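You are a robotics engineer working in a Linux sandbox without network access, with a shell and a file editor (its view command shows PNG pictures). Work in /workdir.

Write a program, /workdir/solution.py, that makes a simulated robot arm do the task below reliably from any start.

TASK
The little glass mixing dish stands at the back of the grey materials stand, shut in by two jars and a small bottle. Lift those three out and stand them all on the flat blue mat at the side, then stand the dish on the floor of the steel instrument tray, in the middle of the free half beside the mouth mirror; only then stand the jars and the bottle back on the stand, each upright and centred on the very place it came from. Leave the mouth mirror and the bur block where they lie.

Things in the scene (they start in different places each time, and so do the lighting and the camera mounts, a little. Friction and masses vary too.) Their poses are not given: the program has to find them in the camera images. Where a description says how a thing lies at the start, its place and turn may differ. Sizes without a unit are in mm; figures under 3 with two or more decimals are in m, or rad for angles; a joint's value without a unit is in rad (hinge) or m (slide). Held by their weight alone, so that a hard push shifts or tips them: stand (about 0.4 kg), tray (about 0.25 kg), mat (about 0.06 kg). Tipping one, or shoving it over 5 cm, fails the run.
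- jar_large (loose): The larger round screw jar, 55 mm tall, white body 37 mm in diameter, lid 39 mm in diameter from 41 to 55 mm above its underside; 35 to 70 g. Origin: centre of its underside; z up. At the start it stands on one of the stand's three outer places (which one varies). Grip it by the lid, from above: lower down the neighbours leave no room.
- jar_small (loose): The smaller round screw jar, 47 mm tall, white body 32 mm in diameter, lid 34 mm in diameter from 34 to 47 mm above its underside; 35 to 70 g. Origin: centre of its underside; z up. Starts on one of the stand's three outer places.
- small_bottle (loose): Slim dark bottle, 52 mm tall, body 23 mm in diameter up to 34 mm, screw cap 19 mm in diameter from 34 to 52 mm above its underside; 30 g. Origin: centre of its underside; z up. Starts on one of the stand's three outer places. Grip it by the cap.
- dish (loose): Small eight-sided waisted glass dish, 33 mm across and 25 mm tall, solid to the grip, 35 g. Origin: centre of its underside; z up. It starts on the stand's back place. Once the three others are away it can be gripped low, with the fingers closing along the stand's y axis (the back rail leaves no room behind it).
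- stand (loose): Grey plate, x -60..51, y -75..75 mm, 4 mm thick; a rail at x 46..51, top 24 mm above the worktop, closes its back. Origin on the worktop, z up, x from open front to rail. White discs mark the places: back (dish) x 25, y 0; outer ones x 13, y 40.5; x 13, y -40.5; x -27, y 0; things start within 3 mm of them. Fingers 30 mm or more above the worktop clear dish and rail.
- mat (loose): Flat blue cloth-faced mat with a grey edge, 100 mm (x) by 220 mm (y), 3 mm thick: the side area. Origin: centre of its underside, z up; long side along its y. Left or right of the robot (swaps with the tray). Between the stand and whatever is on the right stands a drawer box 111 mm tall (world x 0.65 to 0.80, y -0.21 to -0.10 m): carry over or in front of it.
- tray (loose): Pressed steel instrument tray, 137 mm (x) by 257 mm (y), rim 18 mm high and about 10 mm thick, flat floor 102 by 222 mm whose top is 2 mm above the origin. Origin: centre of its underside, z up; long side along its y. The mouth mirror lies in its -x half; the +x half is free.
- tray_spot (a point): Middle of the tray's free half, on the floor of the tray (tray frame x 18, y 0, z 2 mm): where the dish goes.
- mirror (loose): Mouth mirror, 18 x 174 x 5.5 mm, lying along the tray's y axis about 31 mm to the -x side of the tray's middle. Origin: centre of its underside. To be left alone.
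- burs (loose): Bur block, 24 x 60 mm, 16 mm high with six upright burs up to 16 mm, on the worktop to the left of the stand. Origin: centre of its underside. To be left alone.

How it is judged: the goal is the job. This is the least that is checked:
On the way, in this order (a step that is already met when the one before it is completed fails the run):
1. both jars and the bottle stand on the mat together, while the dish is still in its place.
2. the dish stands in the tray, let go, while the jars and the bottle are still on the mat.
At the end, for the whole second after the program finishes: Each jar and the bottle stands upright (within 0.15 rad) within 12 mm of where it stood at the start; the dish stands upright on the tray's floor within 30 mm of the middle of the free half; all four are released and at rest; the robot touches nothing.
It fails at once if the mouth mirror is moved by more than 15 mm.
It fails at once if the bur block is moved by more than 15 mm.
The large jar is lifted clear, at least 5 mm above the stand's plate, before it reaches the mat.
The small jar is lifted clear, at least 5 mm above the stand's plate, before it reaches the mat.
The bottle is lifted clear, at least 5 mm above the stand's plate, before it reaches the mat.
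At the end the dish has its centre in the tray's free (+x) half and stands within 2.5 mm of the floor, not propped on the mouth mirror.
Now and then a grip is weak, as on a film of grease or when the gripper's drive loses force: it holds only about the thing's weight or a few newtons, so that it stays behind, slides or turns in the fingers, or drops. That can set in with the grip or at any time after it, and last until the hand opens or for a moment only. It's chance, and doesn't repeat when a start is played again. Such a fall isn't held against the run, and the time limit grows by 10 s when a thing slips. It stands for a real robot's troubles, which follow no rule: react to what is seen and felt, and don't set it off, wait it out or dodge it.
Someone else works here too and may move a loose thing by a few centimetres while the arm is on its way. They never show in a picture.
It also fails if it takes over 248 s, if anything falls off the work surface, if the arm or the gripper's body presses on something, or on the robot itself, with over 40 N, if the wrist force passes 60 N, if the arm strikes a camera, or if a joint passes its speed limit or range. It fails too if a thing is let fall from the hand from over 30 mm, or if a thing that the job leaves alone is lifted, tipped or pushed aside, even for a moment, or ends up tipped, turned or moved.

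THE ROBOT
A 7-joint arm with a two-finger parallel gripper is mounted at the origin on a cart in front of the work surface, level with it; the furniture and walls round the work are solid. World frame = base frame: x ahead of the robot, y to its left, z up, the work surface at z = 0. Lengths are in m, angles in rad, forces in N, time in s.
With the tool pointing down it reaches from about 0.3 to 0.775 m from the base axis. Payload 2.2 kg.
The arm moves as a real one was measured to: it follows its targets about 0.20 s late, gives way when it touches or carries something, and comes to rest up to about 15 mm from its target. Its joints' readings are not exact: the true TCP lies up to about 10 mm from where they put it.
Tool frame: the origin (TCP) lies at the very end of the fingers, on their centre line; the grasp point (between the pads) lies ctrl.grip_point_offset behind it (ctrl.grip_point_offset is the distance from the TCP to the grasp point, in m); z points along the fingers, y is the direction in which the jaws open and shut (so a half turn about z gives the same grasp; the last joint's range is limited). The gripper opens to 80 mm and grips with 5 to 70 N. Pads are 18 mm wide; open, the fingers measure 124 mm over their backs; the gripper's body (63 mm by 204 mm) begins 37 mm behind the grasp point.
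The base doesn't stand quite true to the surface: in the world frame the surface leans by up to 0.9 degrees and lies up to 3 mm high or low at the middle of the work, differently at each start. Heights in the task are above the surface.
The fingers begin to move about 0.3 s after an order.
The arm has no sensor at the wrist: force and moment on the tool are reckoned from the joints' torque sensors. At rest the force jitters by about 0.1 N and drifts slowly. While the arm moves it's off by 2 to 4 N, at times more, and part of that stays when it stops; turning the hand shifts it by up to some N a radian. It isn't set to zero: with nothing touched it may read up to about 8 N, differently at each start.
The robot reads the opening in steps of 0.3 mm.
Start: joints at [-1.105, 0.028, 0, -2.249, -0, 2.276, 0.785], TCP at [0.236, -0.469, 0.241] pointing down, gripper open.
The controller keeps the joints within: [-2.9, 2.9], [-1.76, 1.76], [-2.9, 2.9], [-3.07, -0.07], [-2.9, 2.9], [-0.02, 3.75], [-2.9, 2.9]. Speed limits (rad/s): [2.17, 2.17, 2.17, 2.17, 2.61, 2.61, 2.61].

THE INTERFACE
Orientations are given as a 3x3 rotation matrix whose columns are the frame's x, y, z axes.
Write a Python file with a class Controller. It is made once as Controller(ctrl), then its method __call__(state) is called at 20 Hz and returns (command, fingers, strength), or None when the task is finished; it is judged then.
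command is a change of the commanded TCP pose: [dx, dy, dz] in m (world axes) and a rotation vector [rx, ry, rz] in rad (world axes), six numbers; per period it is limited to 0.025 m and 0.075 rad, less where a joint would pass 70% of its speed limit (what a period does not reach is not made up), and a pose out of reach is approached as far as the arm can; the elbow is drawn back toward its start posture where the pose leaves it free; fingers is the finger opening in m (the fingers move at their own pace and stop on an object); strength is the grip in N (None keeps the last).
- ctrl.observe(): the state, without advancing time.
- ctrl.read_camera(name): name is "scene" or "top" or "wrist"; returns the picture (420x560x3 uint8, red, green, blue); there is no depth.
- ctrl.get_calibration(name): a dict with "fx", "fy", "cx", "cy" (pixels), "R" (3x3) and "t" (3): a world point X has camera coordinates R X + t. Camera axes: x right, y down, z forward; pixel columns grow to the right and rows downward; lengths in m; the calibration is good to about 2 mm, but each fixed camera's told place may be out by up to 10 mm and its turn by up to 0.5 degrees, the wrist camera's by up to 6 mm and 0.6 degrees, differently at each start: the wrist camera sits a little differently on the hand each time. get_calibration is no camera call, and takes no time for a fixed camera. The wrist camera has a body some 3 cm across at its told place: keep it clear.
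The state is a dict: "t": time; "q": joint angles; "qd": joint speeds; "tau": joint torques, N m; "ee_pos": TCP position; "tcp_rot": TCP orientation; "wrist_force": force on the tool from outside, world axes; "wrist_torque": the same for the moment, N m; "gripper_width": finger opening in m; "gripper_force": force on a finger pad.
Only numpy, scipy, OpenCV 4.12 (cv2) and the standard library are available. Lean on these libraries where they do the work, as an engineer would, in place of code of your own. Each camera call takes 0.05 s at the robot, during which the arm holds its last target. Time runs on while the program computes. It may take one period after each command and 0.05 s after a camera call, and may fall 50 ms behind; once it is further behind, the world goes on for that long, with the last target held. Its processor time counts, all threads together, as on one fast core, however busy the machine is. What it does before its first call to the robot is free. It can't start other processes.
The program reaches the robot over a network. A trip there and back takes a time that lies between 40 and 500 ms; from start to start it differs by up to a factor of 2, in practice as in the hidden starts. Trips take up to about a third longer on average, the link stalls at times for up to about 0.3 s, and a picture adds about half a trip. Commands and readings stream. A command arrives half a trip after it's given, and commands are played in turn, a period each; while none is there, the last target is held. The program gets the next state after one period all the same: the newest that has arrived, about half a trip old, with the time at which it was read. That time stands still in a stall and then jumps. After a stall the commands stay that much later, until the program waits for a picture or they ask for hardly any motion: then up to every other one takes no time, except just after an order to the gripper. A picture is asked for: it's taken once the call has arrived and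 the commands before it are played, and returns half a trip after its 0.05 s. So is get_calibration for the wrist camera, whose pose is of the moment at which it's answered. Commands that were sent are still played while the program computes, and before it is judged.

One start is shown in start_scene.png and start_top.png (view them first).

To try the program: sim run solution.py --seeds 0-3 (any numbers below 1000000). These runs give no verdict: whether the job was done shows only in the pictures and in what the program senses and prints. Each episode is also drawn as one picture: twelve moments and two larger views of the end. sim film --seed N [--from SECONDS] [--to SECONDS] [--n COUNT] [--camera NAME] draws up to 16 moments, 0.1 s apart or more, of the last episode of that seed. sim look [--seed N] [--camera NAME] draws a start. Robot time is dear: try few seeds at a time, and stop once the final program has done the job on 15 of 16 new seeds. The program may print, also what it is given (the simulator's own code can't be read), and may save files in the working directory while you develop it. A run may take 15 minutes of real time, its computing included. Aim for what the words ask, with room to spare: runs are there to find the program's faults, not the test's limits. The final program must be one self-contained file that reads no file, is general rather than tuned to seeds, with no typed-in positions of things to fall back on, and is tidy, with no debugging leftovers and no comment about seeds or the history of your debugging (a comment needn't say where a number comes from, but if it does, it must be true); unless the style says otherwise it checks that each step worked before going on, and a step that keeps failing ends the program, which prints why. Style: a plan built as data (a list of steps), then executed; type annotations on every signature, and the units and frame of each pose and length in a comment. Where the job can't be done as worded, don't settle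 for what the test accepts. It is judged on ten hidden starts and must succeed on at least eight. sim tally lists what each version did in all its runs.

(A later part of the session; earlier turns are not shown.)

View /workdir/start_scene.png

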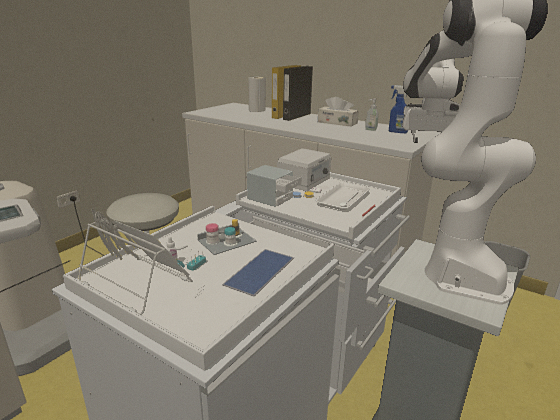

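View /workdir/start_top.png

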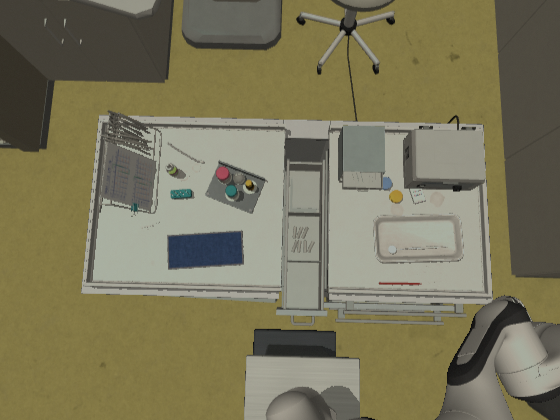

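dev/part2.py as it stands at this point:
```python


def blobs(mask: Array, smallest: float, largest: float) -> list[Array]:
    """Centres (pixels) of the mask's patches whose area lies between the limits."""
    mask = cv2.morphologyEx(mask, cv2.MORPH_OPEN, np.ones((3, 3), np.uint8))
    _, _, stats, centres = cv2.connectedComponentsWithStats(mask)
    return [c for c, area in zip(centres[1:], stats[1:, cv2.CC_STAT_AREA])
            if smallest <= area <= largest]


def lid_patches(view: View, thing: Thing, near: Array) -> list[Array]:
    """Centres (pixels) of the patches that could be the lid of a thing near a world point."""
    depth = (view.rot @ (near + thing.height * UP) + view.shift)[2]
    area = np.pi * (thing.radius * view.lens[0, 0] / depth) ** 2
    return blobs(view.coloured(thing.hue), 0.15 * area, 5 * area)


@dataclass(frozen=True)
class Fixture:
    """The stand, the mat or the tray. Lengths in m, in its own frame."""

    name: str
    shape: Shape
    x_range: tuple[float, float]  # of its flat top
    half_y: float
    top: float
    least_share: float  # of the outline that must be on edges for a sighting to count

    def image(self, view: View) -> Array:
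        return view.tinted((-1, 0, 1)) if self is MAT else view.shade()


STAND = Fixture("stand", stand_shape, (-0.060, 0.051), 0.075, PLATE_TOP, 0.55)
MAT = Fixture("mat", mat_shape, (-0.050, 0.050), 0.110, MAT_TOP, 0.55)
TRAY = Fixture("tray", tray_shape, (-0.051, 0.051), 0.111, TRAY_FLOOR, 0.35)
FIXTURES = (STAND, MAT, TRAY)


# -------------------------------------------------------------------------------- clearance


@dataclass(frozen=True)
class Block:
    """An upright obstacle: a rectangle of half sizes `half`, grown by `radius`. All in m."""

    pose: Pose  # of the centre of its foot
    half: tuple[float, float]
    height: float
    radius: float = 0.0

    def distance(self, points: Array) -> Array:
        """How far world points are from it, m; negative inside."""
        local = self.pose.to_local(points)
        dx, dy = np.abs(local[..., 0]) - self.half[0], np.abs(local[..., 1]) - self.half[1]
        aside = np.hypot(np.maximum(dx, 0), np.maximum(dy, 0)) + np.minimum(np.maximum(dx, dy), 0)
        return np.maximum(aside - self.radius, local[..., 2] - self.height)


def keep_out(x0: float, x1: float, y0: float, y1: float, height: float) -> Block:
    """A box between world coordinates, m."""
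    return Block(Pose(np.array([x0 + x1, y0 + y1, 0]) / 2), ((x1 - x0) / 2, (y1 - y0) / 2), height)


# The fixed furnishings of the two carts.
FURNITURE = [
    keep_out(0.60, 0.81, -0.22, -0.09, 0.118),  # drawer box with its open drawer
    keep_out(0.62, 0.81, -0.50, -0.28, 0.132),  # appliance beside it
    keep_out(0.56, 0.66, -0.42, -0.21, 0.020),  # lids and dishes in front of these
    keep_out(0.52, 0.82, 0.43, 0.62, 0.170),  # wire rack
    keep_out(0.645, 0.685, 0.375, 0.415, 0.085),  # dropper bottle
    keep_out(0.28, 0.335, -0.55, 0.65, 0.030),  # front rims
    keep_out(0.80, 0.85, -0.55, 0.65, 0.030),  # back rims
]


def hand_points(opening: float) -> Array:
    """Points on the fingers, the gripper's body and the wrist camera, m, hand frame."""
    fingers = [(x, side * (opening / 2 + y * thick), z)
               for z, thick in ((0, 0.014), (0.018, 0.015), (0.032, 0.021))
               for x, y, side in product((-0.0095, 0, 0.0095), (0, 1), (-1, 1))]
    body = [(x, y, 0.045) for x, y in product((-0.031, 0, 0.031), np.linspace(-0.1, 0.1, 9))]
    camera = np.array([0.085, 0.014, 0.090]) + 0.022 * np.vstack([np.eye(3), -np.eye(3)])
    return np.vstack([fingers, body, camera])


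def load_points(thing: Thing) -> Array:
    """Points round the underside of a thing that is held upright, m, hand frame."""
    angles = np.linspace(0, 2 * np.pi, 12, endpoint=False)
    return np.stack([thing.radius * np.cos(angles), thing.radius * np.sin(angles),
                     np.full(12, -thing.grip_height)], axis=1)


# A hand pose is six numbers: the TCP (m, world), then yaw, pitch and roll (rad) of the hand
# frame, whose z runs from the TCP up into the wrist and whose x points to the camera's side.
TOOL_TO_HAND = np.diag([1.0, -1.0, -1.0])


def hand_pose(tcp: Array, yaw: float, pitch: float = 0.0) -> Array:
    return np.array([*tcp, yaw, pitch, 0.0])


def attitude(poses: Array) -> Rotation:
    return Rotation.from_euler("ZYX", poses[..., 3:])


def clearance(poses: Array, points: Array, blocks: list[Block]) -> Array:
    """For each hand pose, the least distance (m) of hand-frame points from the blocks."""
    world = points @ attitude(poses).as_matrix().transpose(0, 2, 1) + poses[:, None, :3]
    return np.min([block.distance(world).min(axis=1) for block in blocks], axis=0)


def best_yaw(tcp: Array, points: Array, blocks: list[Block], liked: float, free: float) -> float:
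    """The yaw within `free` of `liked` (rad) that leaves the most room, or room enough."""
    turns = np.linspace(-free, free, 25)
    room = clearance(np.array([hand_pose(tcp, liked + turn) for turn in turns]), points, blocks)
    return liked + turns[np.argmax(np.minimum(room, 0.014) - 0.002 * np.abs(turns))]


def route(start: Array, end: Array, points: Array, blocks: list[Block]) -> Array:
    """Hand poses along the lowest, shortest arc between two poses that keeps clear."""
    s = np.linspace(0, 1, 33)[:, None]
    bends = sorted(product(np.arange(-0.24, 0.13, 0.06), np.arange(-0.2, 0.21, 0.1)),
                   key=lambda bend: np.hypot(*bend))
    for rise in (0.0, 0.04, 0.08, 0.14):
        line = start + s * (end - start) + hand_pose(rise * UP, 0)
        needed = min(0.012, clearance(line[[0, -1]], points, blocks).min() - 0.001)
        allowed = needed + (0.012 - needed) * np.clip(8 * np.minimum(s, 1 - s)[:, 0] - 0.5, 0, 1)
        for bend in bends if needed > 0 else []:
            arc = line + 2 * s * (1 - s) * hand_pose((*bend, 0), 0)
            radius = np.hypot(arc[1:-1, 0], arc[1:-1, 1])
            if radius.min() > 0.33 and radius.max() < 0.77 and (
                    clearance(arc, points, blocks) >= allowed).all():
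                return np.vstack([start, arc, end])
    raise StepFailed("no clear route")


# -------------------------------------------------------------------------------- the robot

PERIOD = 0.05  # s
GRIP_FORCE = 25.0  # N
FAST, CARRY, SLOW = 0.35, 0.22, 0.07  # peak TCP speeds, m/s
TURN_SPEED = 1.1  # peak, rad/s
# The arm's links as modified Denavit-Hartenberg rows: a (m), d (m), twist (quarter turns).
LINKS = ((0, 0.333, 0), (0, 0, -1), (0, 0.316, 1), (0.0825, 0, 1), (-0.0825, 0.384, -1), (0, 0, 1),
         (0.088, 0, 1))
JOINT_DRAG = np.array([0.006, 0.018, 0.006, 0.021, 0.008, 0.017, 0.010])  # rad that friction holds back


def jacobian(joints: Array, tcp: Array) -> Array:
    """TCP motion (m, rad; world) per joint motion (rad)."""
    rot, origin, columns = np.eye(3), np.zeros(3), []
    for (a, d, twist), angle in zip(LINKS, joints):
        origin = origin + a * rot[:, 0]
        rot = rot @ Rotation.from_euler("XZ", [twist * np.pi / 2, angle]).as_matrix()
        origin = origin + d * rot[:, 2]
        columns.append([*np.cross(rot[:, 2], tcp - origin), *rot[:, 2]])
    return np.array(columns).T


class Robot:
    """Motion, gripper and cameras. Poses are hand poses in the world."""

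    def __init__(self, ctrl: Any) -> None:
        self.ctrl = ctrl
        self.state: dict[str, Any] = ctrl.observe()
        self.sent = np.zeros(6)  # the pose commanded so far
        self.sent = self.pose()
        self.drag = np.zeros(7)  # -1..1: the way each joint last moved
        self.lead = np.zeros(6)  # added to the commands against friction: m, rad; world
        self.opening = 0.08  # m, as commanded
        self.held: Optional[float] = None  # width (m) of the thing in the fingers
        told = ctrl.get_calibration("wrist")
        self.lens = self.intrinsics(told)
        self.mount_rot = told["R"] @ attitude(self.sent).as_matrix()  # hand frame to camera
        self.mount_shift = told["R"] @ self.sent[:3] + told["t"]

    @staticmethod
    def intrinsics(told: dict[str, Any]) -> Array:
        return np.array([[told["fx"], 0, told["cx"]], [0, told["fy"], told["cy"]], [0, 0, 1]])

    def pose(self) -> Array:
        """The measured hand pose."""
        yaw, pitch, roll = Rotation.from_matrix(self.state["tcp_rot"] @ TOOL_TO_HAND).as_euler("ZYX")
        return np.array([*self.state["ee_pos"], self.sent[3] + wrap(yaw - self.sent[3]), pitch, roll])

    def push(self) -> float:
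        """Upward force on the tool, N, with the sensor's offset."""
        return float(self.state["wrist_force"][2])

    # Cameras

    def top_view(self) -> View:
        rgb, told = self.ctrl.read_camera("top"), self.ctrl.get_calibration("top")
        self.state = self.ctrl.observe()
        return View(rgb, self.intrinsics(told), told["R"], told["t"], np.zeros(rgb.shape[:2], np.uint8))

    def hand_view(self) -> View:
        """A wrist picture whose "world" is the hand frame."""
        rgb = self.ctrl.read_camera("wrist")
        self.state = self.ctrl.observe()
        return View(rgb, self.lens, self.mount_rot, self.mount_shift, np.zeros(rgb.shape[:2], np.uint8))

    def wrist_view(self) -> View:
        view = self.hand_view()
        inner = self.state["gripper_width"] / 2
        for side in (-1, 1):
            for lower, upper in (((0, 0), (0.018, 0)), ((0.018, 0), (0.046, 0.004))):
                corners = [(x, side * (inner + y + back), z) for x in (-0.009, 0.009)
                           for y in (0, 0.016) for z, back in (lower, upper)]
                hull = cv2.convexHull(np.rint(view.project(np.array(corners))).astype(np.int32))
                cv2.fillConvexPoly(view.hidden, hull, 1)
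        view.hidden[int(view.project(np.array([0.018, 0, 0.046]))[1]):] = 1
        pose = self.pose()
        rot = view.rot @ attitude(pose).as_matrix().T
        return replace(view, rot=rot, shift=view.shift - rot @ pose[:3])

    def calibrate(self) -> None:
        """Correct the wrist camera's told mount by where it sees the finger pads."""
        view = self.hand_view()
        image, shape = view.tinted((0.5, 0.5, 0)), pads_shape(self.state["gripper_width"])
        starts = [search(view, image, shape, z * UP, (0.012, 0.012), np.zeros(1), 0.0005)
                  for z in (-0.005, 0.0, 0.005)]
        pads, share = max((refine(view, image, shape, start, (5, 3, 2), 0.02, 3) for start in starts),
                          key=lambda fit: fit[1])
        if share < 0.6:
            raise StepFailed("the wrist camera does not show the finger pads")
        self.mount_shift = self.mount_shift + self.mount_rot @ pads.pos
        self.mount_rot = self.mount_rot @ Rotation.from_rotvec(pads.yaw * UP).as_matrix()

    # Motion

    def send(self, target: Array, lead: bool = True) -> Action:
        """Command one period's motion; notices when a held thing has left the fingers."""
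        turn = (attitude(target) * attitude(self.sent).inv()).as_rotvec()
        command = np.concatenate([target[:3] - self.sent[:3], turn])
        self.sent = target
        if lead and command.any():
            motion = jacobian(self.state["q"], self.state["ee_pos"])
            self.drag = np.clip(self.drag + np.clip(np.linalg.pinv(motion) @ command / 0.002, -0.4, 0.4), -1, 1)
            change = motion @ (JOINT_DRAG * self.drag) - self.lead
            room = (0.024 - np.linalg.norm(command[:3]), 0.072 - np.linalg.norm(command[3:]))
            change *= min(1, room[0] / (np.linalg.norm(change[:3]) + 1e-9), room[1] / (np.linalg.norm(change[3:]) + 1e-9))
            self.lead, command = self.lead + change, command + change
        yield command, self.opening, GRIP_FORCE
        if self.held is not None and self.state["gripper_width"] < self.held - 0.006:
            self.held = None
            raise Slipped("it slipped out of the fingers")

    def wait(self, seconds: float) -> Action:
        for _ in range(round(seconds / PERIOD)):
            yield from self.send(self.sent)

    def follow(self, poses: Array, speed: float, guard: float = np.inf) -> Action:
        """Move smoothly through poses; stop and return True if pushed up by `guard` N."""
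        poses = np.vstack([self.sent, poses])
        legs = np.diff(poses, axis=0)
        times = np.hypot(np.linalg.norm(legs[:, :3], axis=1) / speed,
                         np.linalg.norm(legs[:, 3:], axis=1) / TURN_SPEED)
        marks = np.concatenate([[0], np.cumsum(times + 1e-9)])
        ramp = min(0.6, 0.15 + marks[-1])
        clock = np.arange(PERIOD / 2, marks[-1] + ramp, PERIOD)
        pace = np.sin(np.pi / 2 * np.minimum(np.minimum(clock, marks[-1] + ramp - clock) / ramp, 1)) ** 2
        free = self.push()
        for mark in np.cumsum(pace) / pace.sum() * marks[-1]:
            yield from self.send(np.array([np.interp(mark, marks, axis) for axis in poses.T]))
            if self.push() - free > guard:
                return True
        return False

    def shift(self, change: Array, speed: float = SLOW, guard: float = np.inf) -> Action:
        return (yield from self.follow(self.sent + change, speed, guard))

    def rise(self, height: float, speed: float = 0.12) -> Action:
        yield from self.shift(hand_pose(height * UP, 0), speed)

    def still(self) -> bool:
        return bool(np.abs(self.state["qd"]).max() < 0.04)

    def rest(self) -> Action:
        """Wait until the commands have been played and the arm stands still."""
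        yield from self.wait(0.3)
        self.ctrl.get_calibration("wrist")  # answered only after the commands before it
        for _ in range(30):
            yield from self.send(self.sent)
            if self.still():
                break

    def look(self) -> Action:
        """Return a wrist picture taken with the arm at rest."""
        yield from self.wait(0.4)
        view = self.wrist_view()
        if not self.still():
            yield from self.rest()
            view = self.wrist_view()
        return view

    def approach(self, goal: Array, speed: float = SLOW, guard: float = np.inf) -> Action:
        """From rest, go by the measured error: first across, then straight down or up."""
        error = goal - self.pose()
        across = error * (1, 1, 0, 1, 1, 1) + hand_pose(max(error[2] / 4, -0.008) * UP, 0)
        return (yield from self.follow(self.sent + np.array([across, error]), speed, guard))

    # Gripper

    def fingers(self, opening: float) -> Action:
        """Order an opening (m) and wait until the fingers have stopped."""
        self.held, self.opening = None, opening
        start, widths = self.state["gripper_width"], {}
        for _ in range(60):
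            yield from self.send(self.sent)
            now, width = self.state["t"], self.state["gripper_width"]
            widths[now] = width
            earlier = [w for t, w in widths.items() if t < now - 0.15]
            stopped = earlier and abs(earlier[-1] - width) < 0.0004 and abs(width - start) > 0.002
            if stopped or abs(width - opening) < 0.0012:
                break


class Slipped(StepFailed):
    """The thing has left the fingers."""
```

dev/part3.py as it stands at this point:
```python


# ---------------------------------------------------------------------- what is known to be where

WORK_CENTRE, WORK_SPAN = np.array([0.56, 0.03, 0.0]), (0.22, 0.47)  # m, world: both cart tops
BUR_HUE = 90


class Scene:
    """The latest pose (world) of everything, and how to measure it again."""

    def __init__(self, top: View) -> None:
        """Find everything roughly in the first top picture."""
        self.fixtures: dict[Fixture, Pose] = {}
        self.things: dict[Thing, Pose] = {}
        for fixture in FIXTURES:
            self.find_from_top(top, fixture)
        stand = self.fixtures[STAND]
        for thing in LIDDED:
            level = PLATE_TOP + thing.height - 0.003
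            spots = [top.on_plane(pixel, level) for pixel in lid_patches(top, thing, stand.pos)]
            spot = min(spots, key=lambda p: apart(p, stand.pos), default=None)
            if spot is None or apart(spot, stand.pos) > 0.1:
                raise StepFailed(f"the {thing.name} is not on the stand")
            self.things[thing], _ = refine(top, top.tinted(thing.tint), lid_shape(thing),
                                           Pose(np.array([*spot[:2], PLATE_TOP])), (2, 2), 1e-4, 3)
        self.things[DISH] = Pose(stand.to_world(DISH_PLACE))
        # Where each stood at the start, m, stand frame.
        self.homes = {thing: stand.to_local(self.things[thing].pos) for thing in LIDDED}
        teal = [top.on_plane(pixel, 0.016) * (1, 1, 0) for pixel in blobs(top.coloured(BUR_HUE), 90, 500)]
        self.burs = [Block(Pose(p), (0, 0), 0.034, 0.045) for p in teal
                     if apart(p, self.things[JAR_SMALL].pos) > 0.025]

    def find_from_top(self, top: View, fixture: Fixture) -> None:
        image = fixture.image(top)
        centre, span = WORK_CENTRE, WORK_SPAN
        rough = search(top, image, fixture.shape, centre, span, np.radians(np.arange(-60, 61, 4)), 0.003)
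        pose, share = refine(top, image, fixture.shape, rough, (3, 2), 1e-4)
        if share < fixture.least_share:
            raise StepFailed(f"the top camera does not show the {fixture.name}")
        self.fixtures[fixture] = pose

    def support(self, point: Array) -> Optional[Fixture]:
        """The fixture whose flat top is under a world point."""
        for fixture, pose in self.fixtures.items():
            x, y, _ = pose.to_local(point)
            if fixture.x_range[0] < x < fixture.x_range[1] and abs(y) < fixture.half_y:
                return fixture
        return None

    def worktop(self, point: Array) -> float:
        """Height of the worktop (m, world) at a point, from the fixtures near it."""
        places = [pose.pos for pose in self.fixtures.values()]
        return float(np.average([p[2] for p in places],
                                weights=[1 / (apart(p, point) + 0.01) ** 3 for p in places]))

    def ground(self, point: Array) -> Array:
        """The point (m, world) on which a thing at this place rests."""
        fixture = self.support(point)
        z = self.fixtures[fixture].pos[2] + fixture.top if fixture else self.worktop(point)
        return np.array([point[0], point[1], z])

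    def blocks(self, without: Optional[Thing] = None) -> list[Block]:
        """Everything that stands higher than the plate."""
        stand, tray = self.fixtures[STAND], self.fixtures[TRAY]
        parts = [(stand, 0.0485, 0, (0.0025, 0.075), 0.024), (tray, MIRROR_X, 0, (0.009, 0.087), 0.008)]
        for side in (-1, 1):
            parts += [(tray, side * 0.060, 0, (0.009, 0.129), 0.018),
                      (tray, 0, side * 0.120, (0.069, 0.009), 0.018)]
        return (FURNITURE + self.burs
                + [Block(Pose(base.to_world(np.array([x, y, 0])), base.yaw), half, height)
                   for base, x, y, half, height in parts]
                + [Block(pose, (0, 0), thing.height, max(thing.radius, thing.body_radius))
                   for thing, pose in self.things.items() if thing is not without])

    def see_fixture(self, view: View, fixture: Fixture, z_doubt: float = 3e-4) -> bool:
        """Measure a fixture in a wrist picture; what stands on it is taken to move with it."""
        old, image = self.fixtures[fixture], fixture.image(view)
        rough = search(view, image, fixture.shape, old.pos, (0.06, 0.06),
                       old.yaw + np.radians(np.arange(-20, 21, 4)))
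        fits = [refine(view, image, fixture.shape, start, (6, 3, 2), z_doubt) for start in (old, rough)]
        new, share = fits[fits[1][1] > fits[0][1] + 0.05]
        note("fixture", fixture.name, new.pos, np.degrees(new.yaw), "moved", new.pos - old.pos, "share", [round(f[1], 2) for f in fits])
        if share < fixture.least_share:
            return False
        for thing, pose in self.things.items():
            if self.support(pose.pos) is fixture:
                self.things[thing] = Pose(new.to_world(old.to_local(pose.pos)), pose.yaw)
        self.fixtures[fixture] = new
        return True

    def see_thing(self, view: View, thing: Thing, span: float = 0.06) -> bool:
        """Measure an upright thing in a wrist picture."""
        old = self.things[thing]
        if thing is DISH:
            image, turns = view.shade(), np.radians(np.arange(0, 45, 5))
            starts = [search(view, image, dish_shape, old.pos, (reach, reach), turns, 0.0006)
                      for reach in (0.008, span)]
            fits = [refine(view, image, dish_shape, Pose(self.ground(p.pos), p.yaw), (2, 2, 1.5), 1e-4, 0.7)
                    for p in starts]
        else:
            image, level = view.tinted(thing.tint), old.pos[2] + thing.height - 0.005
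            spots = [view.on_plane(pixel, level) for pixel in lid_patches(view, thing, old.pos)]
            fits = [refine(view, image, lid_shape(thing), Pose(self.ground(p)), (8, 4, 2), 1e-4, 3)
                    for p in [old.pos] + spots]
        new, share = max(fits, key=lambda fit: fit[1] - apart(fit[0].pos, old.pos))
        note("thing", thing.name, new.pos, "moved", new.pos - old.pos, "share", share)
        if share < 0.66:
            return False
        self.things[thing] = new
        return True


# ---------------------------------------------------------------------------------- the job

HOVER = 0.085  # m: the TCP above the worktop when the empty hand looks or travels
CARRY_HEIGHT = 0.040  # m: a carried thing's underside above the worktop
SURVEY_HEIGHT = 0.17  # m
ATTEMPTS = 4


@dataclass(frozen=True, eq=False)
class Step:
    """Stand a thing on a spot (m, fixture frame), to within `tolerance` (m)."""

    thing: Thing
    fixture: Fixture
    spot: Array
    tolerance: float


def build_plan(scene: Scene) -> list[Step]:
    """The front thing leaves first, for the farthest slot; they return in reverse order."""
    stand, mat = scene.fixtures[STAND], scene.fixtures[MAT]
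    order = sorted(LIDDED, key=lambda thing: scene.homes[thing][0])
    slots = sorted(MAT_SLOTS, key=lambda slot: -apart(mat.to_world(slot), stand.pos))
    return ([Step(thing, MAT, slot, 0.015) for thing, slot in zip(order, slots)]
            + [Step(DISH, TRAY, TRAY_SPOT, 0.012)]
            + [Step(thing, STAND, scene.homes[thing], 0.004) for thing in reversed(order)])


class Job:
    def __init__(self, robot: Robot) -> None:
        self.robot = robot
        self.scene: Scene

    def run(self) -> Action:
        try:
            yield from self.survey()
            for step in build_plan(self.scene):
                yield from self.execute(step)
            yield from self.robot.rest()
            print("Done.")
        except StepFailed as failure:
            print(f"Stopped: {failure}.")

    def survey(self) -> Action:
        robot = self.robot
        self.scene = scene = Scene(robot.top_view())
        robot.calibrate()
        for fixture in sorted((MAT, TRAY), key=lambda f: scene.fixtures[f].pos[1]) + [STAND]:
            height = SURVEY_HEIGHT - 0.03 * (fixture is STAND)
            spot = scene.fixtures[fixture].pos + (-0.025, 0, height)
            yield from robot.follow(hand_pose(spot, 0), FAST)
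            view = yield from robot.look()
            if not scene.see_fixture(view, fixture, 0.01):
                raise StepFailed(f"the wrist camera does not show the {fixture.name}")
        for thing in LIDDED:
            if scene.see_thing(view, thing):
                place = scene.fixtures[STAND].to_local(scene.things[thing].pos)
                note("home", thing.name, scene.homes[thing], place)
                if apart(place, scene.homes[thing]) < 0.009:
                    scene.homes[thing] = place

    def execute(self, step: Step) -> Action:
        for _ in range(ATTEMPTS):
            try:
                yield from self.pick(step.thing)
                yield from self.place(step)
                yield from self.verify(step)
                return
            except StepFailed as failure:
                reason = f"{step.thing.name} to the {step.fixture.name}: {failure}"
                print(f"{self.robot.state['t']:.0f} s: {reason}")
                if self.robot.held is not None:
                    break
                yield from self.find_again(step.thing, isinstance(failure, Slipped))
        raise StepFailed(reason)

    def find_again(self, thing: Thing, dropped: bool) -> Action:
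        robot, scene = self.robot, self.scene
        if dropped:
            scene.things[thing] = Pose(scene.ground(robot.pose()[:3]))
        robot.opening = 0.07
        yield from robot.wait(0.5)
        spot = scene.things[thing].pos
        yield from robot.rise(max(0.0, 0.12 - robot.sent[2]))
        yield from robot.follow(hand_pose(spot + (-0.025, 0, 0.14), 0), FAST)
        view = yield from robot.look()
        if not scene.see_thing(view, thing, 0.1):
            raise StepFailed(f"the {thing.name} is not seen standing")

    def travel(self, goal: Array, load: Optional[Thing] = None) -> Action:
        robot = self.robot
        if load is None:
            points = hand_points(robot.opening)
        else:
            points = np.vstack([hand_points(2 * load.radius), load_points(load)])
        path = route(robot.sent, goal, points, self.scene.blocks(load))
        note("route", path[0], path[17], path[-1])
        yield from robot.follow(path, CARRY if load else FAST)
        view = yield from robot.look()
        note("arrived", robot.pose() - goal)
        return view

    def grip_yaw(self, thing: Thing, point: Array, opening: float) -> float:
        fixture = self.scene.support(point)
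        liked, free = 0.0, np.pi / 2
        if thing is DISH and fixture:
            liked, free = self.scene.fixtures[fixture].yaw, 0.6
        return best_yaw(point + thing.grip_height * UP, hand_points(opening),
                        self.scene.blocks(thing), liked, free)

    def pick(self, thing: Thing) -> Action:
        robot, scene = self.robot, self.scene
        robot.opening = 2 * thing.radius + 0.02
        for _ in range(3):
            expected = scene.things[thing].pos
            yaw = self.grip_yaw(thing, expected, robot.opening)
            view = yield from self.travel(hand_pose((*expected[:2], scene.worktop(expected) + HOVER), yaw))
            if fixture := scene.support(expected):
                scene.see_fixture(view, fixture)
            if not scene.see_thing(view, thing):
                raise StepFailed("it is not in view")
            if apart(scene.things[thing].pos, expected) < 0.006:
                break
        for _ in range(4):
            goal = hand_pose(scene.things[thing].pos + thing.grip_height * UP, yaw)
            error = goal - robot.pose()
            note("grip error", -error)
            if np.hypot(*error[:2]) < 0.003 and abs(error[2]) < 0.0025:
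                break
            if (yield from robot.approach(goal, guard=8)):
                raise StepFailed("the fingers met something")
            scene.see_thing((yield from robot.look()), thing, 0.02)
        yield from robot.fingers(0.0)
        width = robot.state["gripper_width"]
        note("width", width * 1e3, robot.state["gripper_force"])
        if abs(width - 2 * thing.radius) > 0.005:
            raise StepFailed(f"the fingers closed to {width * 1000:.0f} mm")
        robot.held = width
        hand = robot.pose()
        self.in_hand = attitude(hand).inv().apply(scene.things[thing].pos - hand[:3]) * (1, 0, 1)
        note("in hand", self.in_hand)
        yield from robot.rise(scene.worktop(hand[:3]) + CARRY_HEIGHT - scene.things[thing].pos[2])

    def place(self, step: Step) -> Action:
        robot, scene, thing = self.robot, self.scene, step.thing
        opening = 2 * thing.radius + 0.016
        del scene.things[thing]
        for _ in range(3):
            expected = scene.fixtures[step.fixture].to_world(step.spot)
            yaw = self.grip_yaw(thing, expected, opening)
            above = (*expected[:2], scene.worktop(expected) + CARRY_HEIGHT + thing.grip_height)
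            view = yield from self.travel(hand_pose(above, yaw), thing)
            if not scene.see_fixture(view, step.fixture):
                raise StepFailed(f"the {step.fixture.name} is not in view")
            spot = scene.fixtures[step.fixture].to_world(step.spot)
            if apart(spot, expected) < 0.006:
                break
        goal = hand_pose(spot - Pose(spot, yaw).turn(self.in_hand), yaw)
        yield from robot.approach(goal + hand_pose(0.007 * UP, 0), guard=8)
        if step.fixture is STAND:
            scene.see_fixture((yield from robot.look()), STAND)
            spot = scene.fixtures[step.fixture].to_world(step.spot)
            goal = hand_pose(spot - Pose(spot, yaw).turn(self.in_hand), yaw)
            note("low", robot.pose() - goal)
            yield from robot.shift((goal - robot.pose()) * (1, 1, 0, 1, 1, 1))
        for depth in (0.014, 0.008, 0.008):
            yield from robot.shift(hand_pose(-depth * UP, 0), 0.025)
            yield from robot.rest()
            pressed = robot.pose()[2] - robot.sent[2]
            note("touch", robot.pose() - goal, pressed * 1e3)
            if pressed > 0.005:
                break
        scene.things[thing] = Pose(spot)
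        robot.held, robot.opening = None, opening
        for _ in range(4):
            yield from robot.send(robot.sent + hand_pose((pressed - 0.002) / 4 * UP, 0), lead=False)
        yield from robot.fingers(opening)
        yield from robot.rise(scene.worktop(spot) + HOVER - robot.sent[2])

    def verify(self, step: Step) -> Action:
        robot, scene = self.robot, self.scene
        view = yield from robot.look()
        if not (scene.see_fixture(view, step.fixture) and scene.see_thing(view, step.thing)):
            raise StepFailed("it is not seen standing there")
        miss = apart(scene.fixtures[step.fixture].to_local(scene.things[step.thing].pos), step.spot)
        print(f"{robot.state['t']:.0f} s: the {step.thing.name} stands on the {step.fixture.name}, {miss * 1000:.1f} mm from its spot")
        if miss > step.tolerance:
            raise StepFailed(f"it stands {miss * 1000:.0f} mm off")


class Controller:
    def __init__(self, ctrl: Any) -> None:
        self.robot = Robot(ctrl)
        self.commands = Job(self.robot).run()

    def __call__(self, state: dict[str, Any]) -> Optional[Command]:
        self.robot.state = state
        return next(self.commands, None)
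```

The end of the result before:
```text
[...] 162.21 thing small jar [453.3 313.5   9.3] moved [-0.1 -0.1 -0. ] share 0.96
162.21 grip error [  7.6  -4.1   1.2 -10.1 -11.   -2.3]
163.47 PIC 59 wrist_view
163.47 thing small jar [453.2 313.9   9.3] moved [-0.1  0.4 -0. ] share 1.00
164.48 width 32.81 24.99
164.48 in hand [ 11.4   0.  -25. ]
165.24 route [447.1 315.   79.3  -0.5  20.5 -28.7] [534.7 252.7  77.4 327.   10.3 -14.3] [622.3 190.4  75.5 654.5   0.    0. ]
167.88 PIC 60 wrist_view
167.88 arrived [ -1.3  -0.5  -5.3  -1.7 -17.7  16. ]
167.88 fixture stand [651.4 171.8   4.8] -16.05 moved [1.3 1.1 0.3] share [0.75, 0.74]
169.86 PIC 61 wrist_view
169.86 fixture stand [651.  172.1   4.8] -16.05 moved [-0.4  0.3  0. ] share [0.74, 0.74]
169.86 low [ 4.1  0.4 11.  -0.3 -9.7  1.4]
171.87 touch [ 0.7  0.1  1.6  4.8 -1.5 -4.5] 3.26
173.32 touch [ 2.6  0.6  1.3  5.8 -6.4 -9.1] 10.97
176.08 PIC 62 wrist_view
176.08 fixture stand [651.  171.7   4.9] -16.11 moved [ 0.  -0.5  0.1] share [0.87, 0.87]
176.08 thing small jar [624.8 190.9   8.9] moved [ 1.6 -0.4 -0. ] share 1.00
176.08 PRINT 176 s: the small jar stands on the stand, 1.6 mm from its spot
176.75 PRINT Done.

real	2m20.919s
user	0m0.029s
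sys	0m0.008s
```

```bash
cd /workdir; python3 - <<'E'
s=open('dev/part2.py').read()
a=s.index("# The arm's links");b=s.index('class Robot')
s=s[:a]+'''# Joint friction leaves the TCP short of its reach after a downward stroke and beyond it, and
# low, after an upward one. The strokes aim off by these shares of the reach, and by SAG (m).
LEAD_DOWN, LEAD_UP, SAG = 0.007, -0.011, 0.006


'''+s[b:]
a=s.index("        self.drag = np.zeros");b=s.index("        self.opening = 0.08");s=s[:a]+s[b:]
a=s.index("        if lead and");b=s.index("        yield command");s=s[:a]+s[b:]
s=s.replace(", lead: bool = True","")
a=s.index("    def rise(");b=s.index("    def still(")
s=s[:a]+'''    def lift(self, z: float) -> Action:
        """From rest, go straight up until the TCP is at height z (m, world)."""
        top = np.array([*self.pose()[:2] * (1 + LEAD_UP), z + SAG, *self.sent[3:]])
        slack = np.array([*top[:2], min(self.pose()[2] + 0.010, top[2]), *top[3:]])
        yield from self.follow(np.array([slack, top]), LIFT)

    def lower(self, goal: Array) -> Action:
        """Go across to above a hand pose, then straight down to it; stops if it meets something."""
        end = goal * (1 + LEAD_DOWN, 1 + LEAD_DOWN, 1, 1, 1, 1) - hand_pose(0.001 * UP, 0)
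        above = np.array([*end[:2], max(self.sent[2] - 0.006, end[2]), *end[3:]])
        yield from self.follow(np.array([above, end]), SLOW, guard=12)

'''+s[b:]
a=s.index("    def approach(");b=s.index("    # Gripper");s=s[:a]+s[b:]
s=s.replace("FAST, CARRY, SLOW = 0.35, 0.22, 0.07","FAST, CARRY, LIFT, SLOW = 0.35, 0.22, 0.12, 0.08")
s=s.replace('''    def shift(self, change: Array, speed: float = SLOW, guard: float = np.inf) -> Action:
        return (yield from self.follow(self.sent + change, speed, guard))
''','''    def shift(self, change: Array, speed: float = SLOW) -> Action:
        """Move the TCP's target by `change` (m, world)."""
        yield from self.follow(self.sent + hand_pose(change, 0), speed)
''')
open('dev/part2.py','w').write(s)
s=open('dev/part3.py').read()
a=s.index("        for _ in range(4):\n            goal");b=s.index("        yield from robot.fingers(0.0)")
s=s[:a]+'''        yield from robot.lower(hand_pose(scene.things[thing].pos + thing.grip_height * UP, yaw))
        for trims_left in (2, 1, 0):
            scene.see_thing((yield from robot.look()), thing, 0.02)
            error = scene.things[thing].pos + thing.grip_height * UP - robot.pose()[:3]
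            note("grip error", -error)
            if error[2] < -0.008 or np.hypot(*error[:2]) > 0.012:
                raise StepFailed("the fingers did not get round it")
            if np.hypot(*error[:2]) < 0.003 and abs(error[2]) < 0.003 or not trims_left:
                break
            yield from robot.shift(error)
'''+s[b:]
s=s.replace("yield from robot.rise(scene.worktop(hand[:3]) + CARRY_HEIGHT - scene.things[thing].pos[2])","yield from robot.lift(scene.worktop(hand[:3]) + CARRY_HEIGHT - self.in_hand[2])")
s=s.replace("yield from robot.rise(max(0.0, 0.12 - robot.sent[2]))","yield from robot.rest()\n        yield from robot.lift(0.12)")
a=s.index("        goal = hand_pose(spot - Pose");b=s.index("    def verify")
s=s[:a]+'''        goal = spot - Pose(spot, yaw).turn(self.in_hand)
        yield from robot.lower(hand_pose(goal + 0.005 * UP, yaw))
        if step.fixture is STAND:
            for _ in range(2):
                scene.see_fixture((yield from robot.look()), STAND)
                spot = scene.fixtures[STAND].to_world(step.spot)
                error = (spot - attitude(robot.pose()).apply(self.in_hand) - robot.pose()[:3]) * (1, 1, 0)
                note("low", -error, robot.pose()[2] - goal[2])
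                if np.hypot(*error[:2]) < 0.0015:
                    break
                yield from robot.shift(error)
        for depth in (0.011, 0.006, 0.006):
            yield from robot.shift(-depth * UP, 0.025)
            yield from robot.rest()
            pressed = robot.pose()[2] - robot.sent[2]
            note("touch", robot.pose()[:3] - goal, pressed * 1e3)
            if pressed > 0.0045:
                break
        scene.things[thing] = Pose(spot)
        robot.held, robot.opening = None, opening
        yield from robot.shift((pressed - 0.002) * UP)
        yield from robot.fingers(opening)
        yield from robot.lift(scene.worktop(spot) + HOVER)

'''+s[b:]
open('dev/part3.py','w').write(s)
E
cat dev/part1.py dev/part2.py dev/part3.py dev/shim.py > dev/run.py; time sim run dev/run.py --seeds 0-1; for f in $(ls -t data/*.txt | head -2); do echo $f; grep -E "grip err|low|touch|in hand|PRINT|width" $f; done
```

```text
seed 0: ran (131.27 s, 2.65 s of it while the program computed)
  peaks (forces smoothed over 0.04 s; joint_speed as a share of its limit): {'wrist_N': 4.51, 'joint_speed': 0.46}
  printed:
    28 s: the small jar stands on the mat, 3.3 mm from its spot
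    43 s: the large jar stands on the mat, 3.9 mm from its spot
    58 s: the bottle stands on the mat, 2.5 mm from its spot
    75 s: the dish stands on the tray, 4.4 mm from its spot
    93 s: the bottle stands on the stand, 3.0 mm from its spot
    111 s: the large jar stands on the stand, 0.6 mm from its spot
    129 s: the small jar stands on the stand, 2.4 mm from its spot
    Done.
    saved data/r2145616_699
seed 1: ran (130.12 s, 2.34 s of it while the program computed)
  peaks (forces smoothed over 0.04 s; joint_speed as a share of its limit): {'wrist_N': 4.91, 'joint_speed': 0.59}
  printed:
    25 s: the bottle stands on the mat, 4.1 mm from its spot
    40 s: the large jar stands on the mat, 3.7 mm from its spot
    57 s: the small jar stands on the mat, 4.3 mm from its spot
    76 s: the dish stands on the tray, 3.6 mm from its spot
    94 s: the small jar stands on the stand, 0.7 mm from its spot
    111 s: the large jar stands on the stand, 1.2 mm from its spot
    128 s: the bottle stands on the stand, 1.8 mm from its spot
    Done.
    saved data/r2145596_318
seed 0 drawn, picture: /workdir/pics/film_7_0.png
seed 1 drawn, picture: /workdir/pics/film_7_1.png
2 run
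data/r2145616_699.txt
15.62 grip error [-0.1 -3.4  0.2]
16.82 grip error [-0.3  0.2  0.4]
17.93 width 33.50 25.00
17.93 in hand [  0.5   0.  -31.4]
24.75 touch [-0.5 -2.4  0.5] 7.55
27.62 PRINT 28 s: the small jar stands on the mat, 3.3 mm from its spot
32.48 grip error [-0.1 -1.2  0.1]
33.56 width 38.39 24.98
33.56 in hand [  0.5   0.  -38.1]
40.12 touch [ 1.5  0.3 -1.2] 5.82
43.07 PRINT 43 s: the large jar stands on the mat, 3.9 mm from its spot
47.70 grip error [-0.7 -0.9  0.4]
48.73 width 18.15 24.91
48.73 in hand [  1.4   0.  -37.4]
55.12 touch [ 1.4 -1.2 -1.1] 5.91
58.00 PRINT 58 s: the bottle stands on the mat, 2.5 mm from its spot
62.99 grip error [-0.3  0.4  0.4]
64.12 width 31.76 25.00
64.12 in hand [ 0.7 -0.  -7.3]
72.00 touch [ 1.3  2.3 -0.6] 6.37
75.22 PRINT 75 s: the dish stands on the tray, 4.4 mm from its spot
80.86 grip error [-1.1 -1.8  0.2]
81.97 width 18.15 24.97
81.97 in hand [  1.4   0.  -37. ]
87.54 low [-1.7 -3.4  0. ] 0.00
88.65 low [1.  0.2 0. ] 0.00
90.52 touch [0.3 1.3 1.3] 8.27
93.48 PRINT 93 s: the bottle stands on the stand, 3.0 mm from its spot
98.32 grip error [ 1.7 -1.3 -0.6]
99.42 width 38.39 25.00
99.42 in hand [ -0.1   0.  -37.3]
105.29 low [-2.1  0.8  0. ] 0.00
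106.52 low [0.2 0.5 0. ] 0.00
108.55 touch [ 0.8 -0.3  1.9] 8.89
111.40 PRINT 111 s: the large jar stands on the stand, 0.6 mm from its spot
116.11 grip error [ 1.2 -1.1 -0.6]
117.27 width 33.50 24.99
117.27 in hand [ -0.8   0.  -30.4]
122.89 low [-2.5 -1.3  0. ] 0.00
124.06 low [0.1 0.5 0. ] 0.00
125.97 touch [ 0.9  1.  -0.6] 6.39
128.81 PRINT 129 s: the small jar stands on the stand, 2.4 mm from its spot
129.65 PRINT Done.
data/r2145596_318.txt
15.11 grip error [ 0.3 -2.6  0.1]
16.12 width 18.50 24.63
16.12 in hand [ -0.1   0.  -37. ]
22.40 touch [ 0.3 -4.2 -0.6] 6.41
25.25 PRINT 25 s: the bottle stands on the mat, 4.1 mm from its spot
29.85 grip error [-0.4 -2.   0.2]
30.86 width 38.39 24.99
30.86 in hand [  0.6   0.  -38.1]
37.32 touch [ 1.6  0.2 -1.2] 5.76
40.23 PRINT 40 s: the large jar stands on the mat, 3.7 mm from its spot
45.96 grip error [-2.   0.2 -0.4]
46.97 width 33.50 24.97
46.97 in hand [  1.    0.  -30.4]
54.35 touch [ 1.9 -0.6 -2. ] 4.99
57.20 PRINT 57 s: the small jar stands on the mat, 4.3 mm from its spot
62.06 grip error [ 1.3 -2.8  0.7]
63.24 grip error [ 0.4 -1.1  0.2]
64.33 width 31.76 25.00
64.33 in hand [ 0.3  0.  -7.2]
72.53 touch [ 0.6  2.9 -0. ] 6.99
75.58 PRINT 76 s: the dish stands on the tray, 3.6 mm from its spot
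81.13 grip error [-1.7 -1.6  0.1]
82.17 width 33.50 25.00
82.17 in hand [  0.4   0.  -31. ]
88.28 low [ 1.  -4.7  0. ] 0.00
89.38 low [-0.3  0.5  0. ] 0.00
91.16 touch [-0.4  2.2  1.3] 8.30
94.07 PRINT 94 s: the small jar stands on the stand, 0.7 mm from its spot
98.99 grip error [ 0.4 -1.3 -0.9]
100.03 width 38.39 24.98
100.03 in hand [ -0.1   0.  -37. ]
105.60 low [-2.4  0.6  0. ] 0.00
106.66 low [0.1 1.2 0. ] 0.00
108.36 touch [0.8 0.8 1.4] 8.41
111.14 PRINT 111 s: the large jar stands on the stand, 1.2 mm from its spot
115.66 grip error [ 0.4 -1.6 -0.5]
116.72 width 18.50 24.52
116.72 in hand [  0.2   0.  -36.5]
122.22 low [-1.3 -3.5  0. ] 0.00
123.32 low [0.5 0.3 0. ] 0.00
125.04 touch [0.3 1.1 1.1] 8.10
127.79 PRINT 128 s: the bottle stands on the stand, 1.8 mm from its spot
128.55 PRINT Done.

real	1m51.285s
user	0m0.029s
sys	0m0.011s
```

View /workdir/pics/film_7_1.png

```bash
cd /workdir; for f in $(ls -t data/*.txt | head -2); do echo $f; grep -E "home|share" $f | cut -c1-130; done | head -130
```

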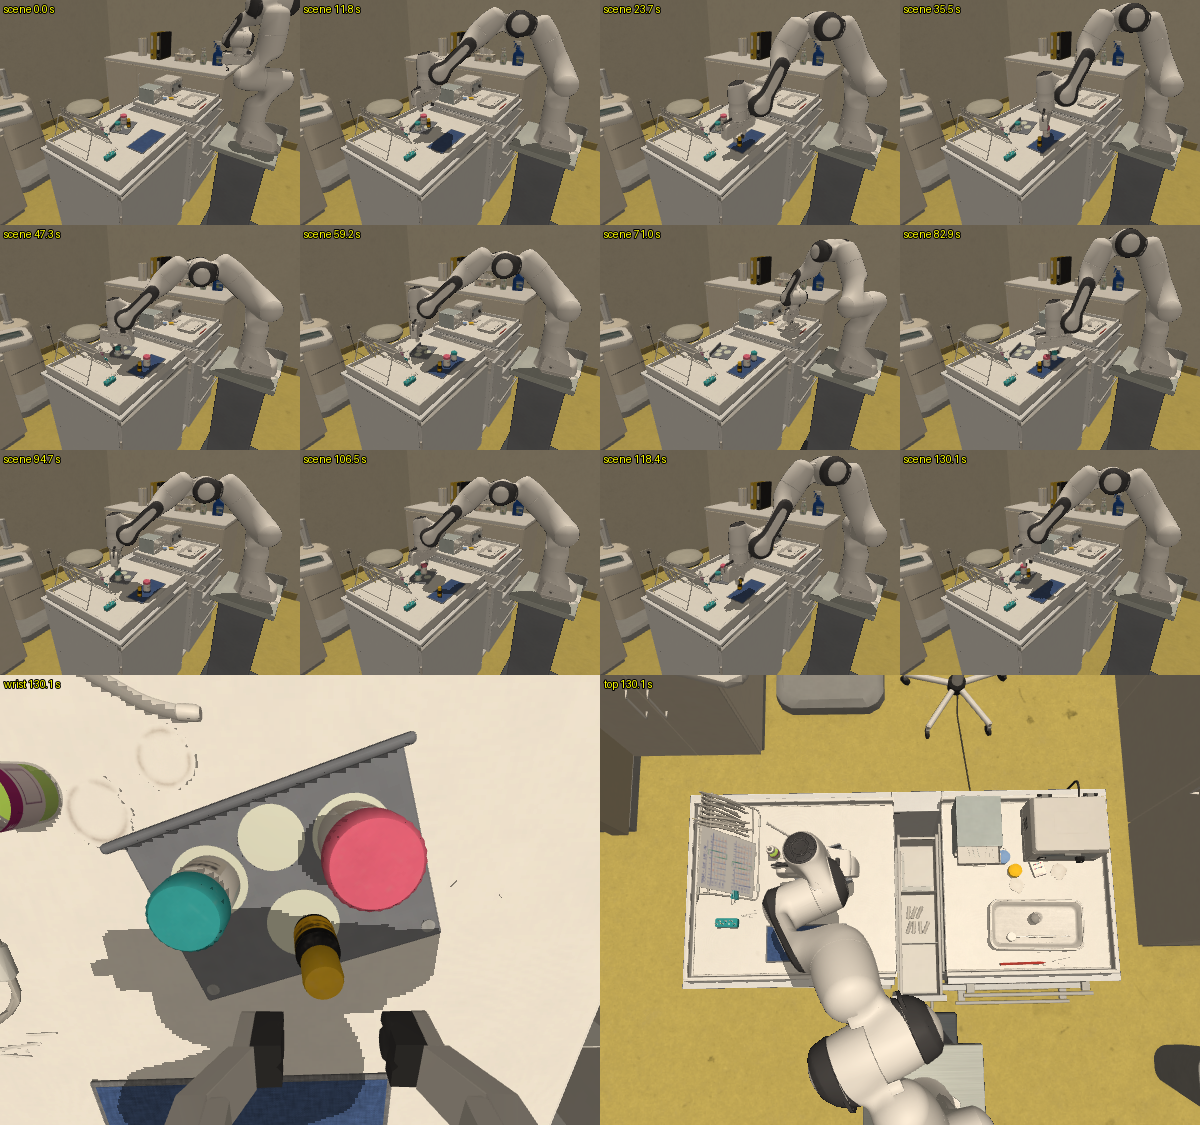

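```text
data/r2145616_699.txt
4.65 fixture tray [ 488.4 -337.5   -1.5] 4.15 moved [ 2.2 -5.9 -1.5] share [0.59, 0.62]
9.45 fixture mat [450.3 288.    8.2] -8.28 moved [2.8 1.7 8.2] share [1.0, 1.0]
11.74 fixture stand [642.7 146.4   7.2] -19.22 moved [ 5.1 -0.4  7.2] share [0.72, 0.88]
11.74 thing large jar [665.5 181.4  11.2] moved [-4.  -0.5 -0. ] share 1.00
11.74 home large jar [13.6 42.3  4. ] [10.  40.5  4. ]
11.74 thing small jar [615.2 155.9  11.2] moved [-3.  -0.2 -0. ] share 1.00
11.74 home small jar [-26.3   1.1   4. ] [-29.   -0.1   4. ]
11.74 thing bottle [639.8 105.1  11.2] moved [-4.1 -0.3 -0. ] share 1.00
11.74 home bottle [ 14.6 -38.4   4. ] [ 10.9 -40.    4. ]
13.45 fixture stand [642.7 146.6   7.5] -19.12 moved [-0.   0.2  0.3] share [0.78, 0.78]
13.45 thing small jar [615.  155.8  11.5] moved [-0.2 -0.3 -0. ] share 1.00
15.62 thing small jar [613.9 156.1  11.5] moved [-1.1  0.3 -0. ] share 1.00
16.82 thing small jar [614.1 155.8  11.5] moved [ 0.2 -0.3 -0. ] share 1.00
21.73 fixture mat [449.3 287.    7.9] -7.99 moved [-1.  -0.9 -0.3] share [0.76, 0.76]
27.62 fixture mat [448.3 287.4   7.3] -8.02 moved [-1.   0.3 -0.6] share [0.84, 0.81]
27.62 thing small jar [457.6 351.4  10.3] moved [-0.2 -3.3 -0. ] share 0.98
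30.15 fixture stand [640.7 146.7   7. ] -19.26 moved [-2.   0.1 -0.5] share [0.88, 0.88]
30.15 thing large jar [663.9 181.5  11. ] moved [ 0.4 -0.2 -0. ] share 0.98
32.48 thing large jar [662.6 181.2  11. ] moved [-1.3 -0.3 -0. ] share 0.82
37.29 fixture mat [449.1 287.4   7.5] -8.14 moved [0.8 0.1 0.2] share [0.76, 0.76]
43.07 fixture mat [448.5 288.4   7.6] -8.15 moved [-0.6  1.   0.1] share [0.93, 0.93]
43.07 thing large jar [452.4 288.1  10.6] moved [ 3.9 -0.3 -0. ] share 0.86
45.48 fixture stand [641.5 147.1   7.3] -19.10 moved [0.8 0.4 0.3] share [0.84, 0.84]
45.48 thing bottle [638.9 105.9  11.3] moved [ 0.2  0.1 -0. ] share 0.98
47.70 thing bottle [638.5 105.8  11.3] moved [-0.4 -0.1  0. ] share 0.97
52.38 fixture mat [448.2 287.3   7.5] -8.01 moved [-0.3 -1.1 -0.1] share [0.74, 0.74]
58.00 fixture mat [448.3 287.5   7.7] -8.01 moved [0.1 0.2 0.2] share [0.73, 0.73]
58.00 thing bottle [440.7 218.5  10.7] moved [ 1.9 -1.6 -0. ] share 0.98
60.41 fixture stand [640.1 147.7   6.9] -19.14 moved [-1.4  0.6 -0.4] share [0.78, 0.78]
60.41 thing dish [664.3 139.2  10.9] moved [ 0.6 -0.3 -0. ] share 0.78
62.99 thing dish [662.7 138.4  10.8] moved [-1.6 -0.8 -0. ] share 0.76
69.24 fixture tray [ 487.6 -335.7   -1.3] 4.12 moved [-0.8  1.8  0.2] share [0.35, 0.28]
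75.22 fixture tray [ 490.  -338.9   -1.2] 2.91 moved [ 2.4 -3.2  0.1] share [0.48, 0.47]
75.22 thing dish [ 509.  -342.3    0.8] moved [ 1.  -4.2  0. ] share 0.94
78.48 fixture mat [448.8 287.2   7.8] -8.01 moved [ 0.5 -0.3  0.2] share [0.72, 0.72]
78.48 thing bottle [441.2 218.2  10.8] moved [-0. -0.  0.] share 0.98
80.86 thing bottle [441.  218.3  10.8] moved [-0.2  0.1 -0. ] share 0.98
85.58 fixture stand [641.2 146.8   7.1] -19.15 moved [ 1.1 -0.9  0.2] share [0.82, 0.82]
87.54 fixture stand [641.  147.3   7.4] -19.21 moved [-0.2  0.5  0.3] share [0.77, 0.77]
88.65 fixture stand [640.4 146.9   7. ] -19.34 moved [-0.6 -0.4 -0.4] share [0.78, 0.78]
93.48 fixture stand [640.2 146.4   6.3] -19.17 moved [-0.2 -0.6 -0.7] share [0.89, 0.89]
93.48 thing bottle [636.4 107.8  10.3] moved [-1.   2.8  0. ] share 0.97
96.03 fixture mat [449.1 287.4   7.5] -8.11 moved [ 0.3  0.2 -0.3] share [0.92, 0.92]
96.03 thing large jar [452.9 287.5  10.5] moved [-0.1  0.5 -0. ] share 0.80
98.32 thing large jar [452.  288.   10.5] moved [-0.9  0.5 -0. ] share 0.88
103.29 fixture stand [640.2 147.6   6.4] -19.33 moved [-0.   1.3  0.1] share [0.82, 0.82]
105.29 fixture stand [639.5 146.8   6.3] -19.20 moved [-0.6 -0.8 -0.1] share [0.81, 0.81]
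106.52 fixture stand [639.5 146.7   6.3] -19.09 moved [-0.1 -0.1 -0. ] share [0.77, 0.77]
111.40 fixture stand [640.  146.3   6. ] -19.28 moved [ 0.5 -0.4 -0.3] share [0.92, 0.91]
111.40 thing large jar [662.4 181.6  10. ] moved [-0.4  0.5 -0. ] share 0.95
113.82 fixture mat [448.8 287.4   7.2] -7.94 moved [-0.3  0.1 -0.3] share [0.88, 0.88]
113.82 thing small jar [458.  351.4  10.2] moved [-0.1 -0.  -0. ] share 0.98
116.11 thing small jar [456.3 351.3  10.2] moved [-1.7 -0.1  0. ] share 0.93
120.94 fixture stand [641.6 147.9   6.8] -19.01 moved [1.7 1.6 0.8] share [0.68, 0.68]
122.89 fixture stand [641.8 147.2   7.1] -19.06 moved [ 0.2 -0.7  0.3] share [0.39, 0.43]
124.06 fixture stand [641.5 147.3   7. ] -19.53 moved [-0.2 -0.6  0.2] share [0.51, 0.41]
128.81 fixture stand [641.6 146.9   6.9] -19.06 moved [-0.  -1.   0.1] share [0.78, 0.77]
128.81 thing small jar [616.1 157.7  10.9] moved [ 1.9  1.4 -0. ] share 0.96
data/r2145596_318.txt
4.44 fixture tray [ 469.  -324.8    3.2] -0.94 moved [  9.8 -32.2   3.2] share [0.35, 0.69]
9.12 fixture mat [436.4 312.3   5.2] 1.13 moved [16.1 -9.   5.2] share [0.33, 0.99]
11.31 fixture stand [636.9 272.    2.5] 18.43 moved [ 19.3 -10.8   2.5] share [0.11, 0.89]
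11.31 thing large jar [661.9 236.7   6.5] moved [-3.5 -0.1 -0. ] share 1.00
11.31 home large jar [ 15.9 -42.3   4. ] [ 12.5 -41.3   4. ]
11.31 thing small jar [637.7 314.4   6.5] moved [-3.1  0.  -0. ] share 1.00
11.31 home small jar [17.2 39.   4. ] [14.2 40.   4. ]
11.31 thing bottle [607.4 254.2   6.5] moved [-4.4 -0.4 -0. ] share 1.00
11.31 home bottle [-29.4  -8.5   4. ] [-33.6  -7.5   4. ]
12.87 fixture stand [637.1 273.    3.3] 18.45 moved [0.2 1.1 0.8] share [0.85, 0.85]
12.87 thing bottle [607.4 255.    7.3] moved [-0.2 -0.2 -0. ] share 0.98
15.11 thing bottle [606.2 254.9   7.3] moved [-1.2 -0.1  0. ] share 1.00
19.62 fixture mat [435.4 312.7   4.9] 1.32 moved [-1.   0.4 -0.4] share [0.93, 0.93]
25.25 fixture mat [435.3 312.9   4.7] 1.31 moved [-0.2  0.1 -0.1] share [0.95, 0.95]
25.25 thing bottle [434.7 376.9   7.7] moved [ 1. -4. -0.] share 0.97
27.77 fixture stand [634.5 271.4   2.5] 18.50 moved [-2.7 -1.6 -0.8] share [0.94, 0.94]
27.77 thing large jar [660.  236.1   6.5] moved [ 0.6 -0.1 -0. ] share 1.00
29.85 thing large jar [659.2 236.3   6.5] moved [-0.8  0.1 -0. ] share 0.89
34.55 fixture mat [435.4 311.8   4.6] 1.26 moved [ 0.2 -1.1 -0.1] share [0.86, 0.86]
40.23 fixture mat [434.7 312.6   4.7] 1.23 moved [-0.8  0.8  0.1] share [0.91, 0.91]
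40.23 thing large jar [438.4 312.5   7.7] moved [ 3.7 -0.  -0. ] share 0.93
43.60 fixture stand [634.7 273.7   2. ] 18.18 moved [ 0.3  2.3 -0.5] share [0.94, 0.94]
43.60 thing small jar [635.6 315.7   6. ] moved [-0.1 -0.5 -0. ] share 1.00
45.96 thing small jar [634.9 315.1   6. ] moved [-0.7 -0.7 -0. ] share 0.96
51.50 fixture mat [434.8 310.9   4.2] 1.34 moved [ 0.1 -1.7 -0.6] share [0.75, 0.75]
57.20 fixture mat [434.4 312.    4.4] 1.22 moved [-0.5  1.1  0.3] share [0.86, 0.86]
57.20 thing small jar [440.1 243.6   7.4] moved [ 4.3 -0.4 -0. ] share 0.95
59.57 fixture stand [634.6 271.4   2.2] 18.30 moved [-0.2 -2.3  0.2] share [1.0, 1.0]
59.57 thing dish [658.8 278.9   6.1] moved [ 0.5 -0.3 -0.1] share 0.85
62.06 thing dish [657.1 279.2   6.2] moved [-1.7  0.3  0. ] share 0.86
63.24 thing dish [657.1 279.2   6.2] moved [ 0.  0. -0.] share 0.82
69.77 fixture tray [ 468.8 -322.2    3.4] -1.27 moved [-0.2  2.6  0.2] share [0.54, 0.54]
75.58 fixture tray [ 468.5 -323.5    3.6] -1.22 moved [-0.3 -1.3  0.2] share [0.78, 0.78]
75.58 thing dish [ 488.  -320.6    5.5] moved [ 1.6  3.2 -0.1] share 0.89
78.95 fixture mat [434.8 311.4   4.7] 1.30 moved [ 0.4 -0.6  0.2] share [0.92, 0.92]
78.95 thing small jar [440.5 241.4   7.7] moved [-0.1 -1.5 -0. ] share 0.98
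81.13 thing small jar [440.5 241.3   7.7] moved [-0.1 -0.1 -0. ] share 0.93
86.29 fixture stand [635.8 271.    3.2] 18.40 moved [ 1.2 -0.4  1. ] share [0.9, 0.9]
88.28 fixture stand [634.4 272.3   3.3] 18.33 moved [-1.4  1.3  0.1] share [0.83, 0.83]
89.38 fixture stand [634.6 271.8   3.2] 18.25 moved [ 0.2 -0.5 -0.1] share [0.82, 0.82]
94.07 fixture stand [634.9 271.9   2.9] 18.31 moved [ 0.3  0.1 -0.3] share [0.99, 0.99]
94.07 thing small jar [635.2 314.7   6.9] moved [-0.6  0.3 -0. ] share 0.93
96.84 fixture mat [434.8 312.4   4.8] 1.21 moved [-0.   1.   0.1] share [0.9, 0.9]
96.84 thing large jar [438.6 311.3   7.8] moved [ 0.1 -1.  -0. ] share 0.91
98.99 thing large jar [438.1 311.4   7.7] moved [-0.5  0.2 -0. ] share 0.93
103.67 fixture stand [634.4 271.2   2.6] 18.41 moved [-0.5 -0.7 -0.2] share [0.78, 0.78]
105.60 fixture stand [633.8 271.3   2.4] 18.35 moved [-0.6  0.  -0.3] share [0.77, 0.77]
106.66 fixture stand [633.7 271.1   2. ] 18.36 moved [-0.1 -0.2 -0.3] share [0.74, 0.74]
111.14 fixture stand [633.9 270.9   1.6] 18.47 moved [ 0.2 -0.2 -0.5] share [0.94, 0.94]
111.14 thing large jar [658.3 236.7   5.6] moved [-0.6  1.  -0. ] share 1.00
113.48 fixture mat [435.5 312.6   4.7] 1.28 moved [ 0.7  0.2 -0.1] share [0.95, 0.89]
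113.48 thing bottle [435.  376.8   7.7] moved [0.  0.2 0. ] share 0.97
115.66 thing bottle [434.4 377.1   7.7] moved [-0.6  0.3  0. ] share 0.97
120.30 fixture stand [635.2 272.8   2.2] 18.45 moved [1.3 1.9 0.7] share [0.88, 0.88]
122.22 fixture stand [635.1 273.1   2.7] 18.48 moved [-0.1  0.3  0.4] share [0.8, 0.8]
123.32 fixture stand [634.9 272.9   2.5] 18.48 moved [-0.2 -0.2 -0.2] share [0.76, 0.76]
127.79 fixture stand [635.3 272.5   2.3] 18.43 moved [ 0.3 -0.4 -0.2] share [0.88, 0.88]
127.79 thing bottle [605.  256.4   6.3] moved [-0.8  1.6 -0. ] share 0.98
```

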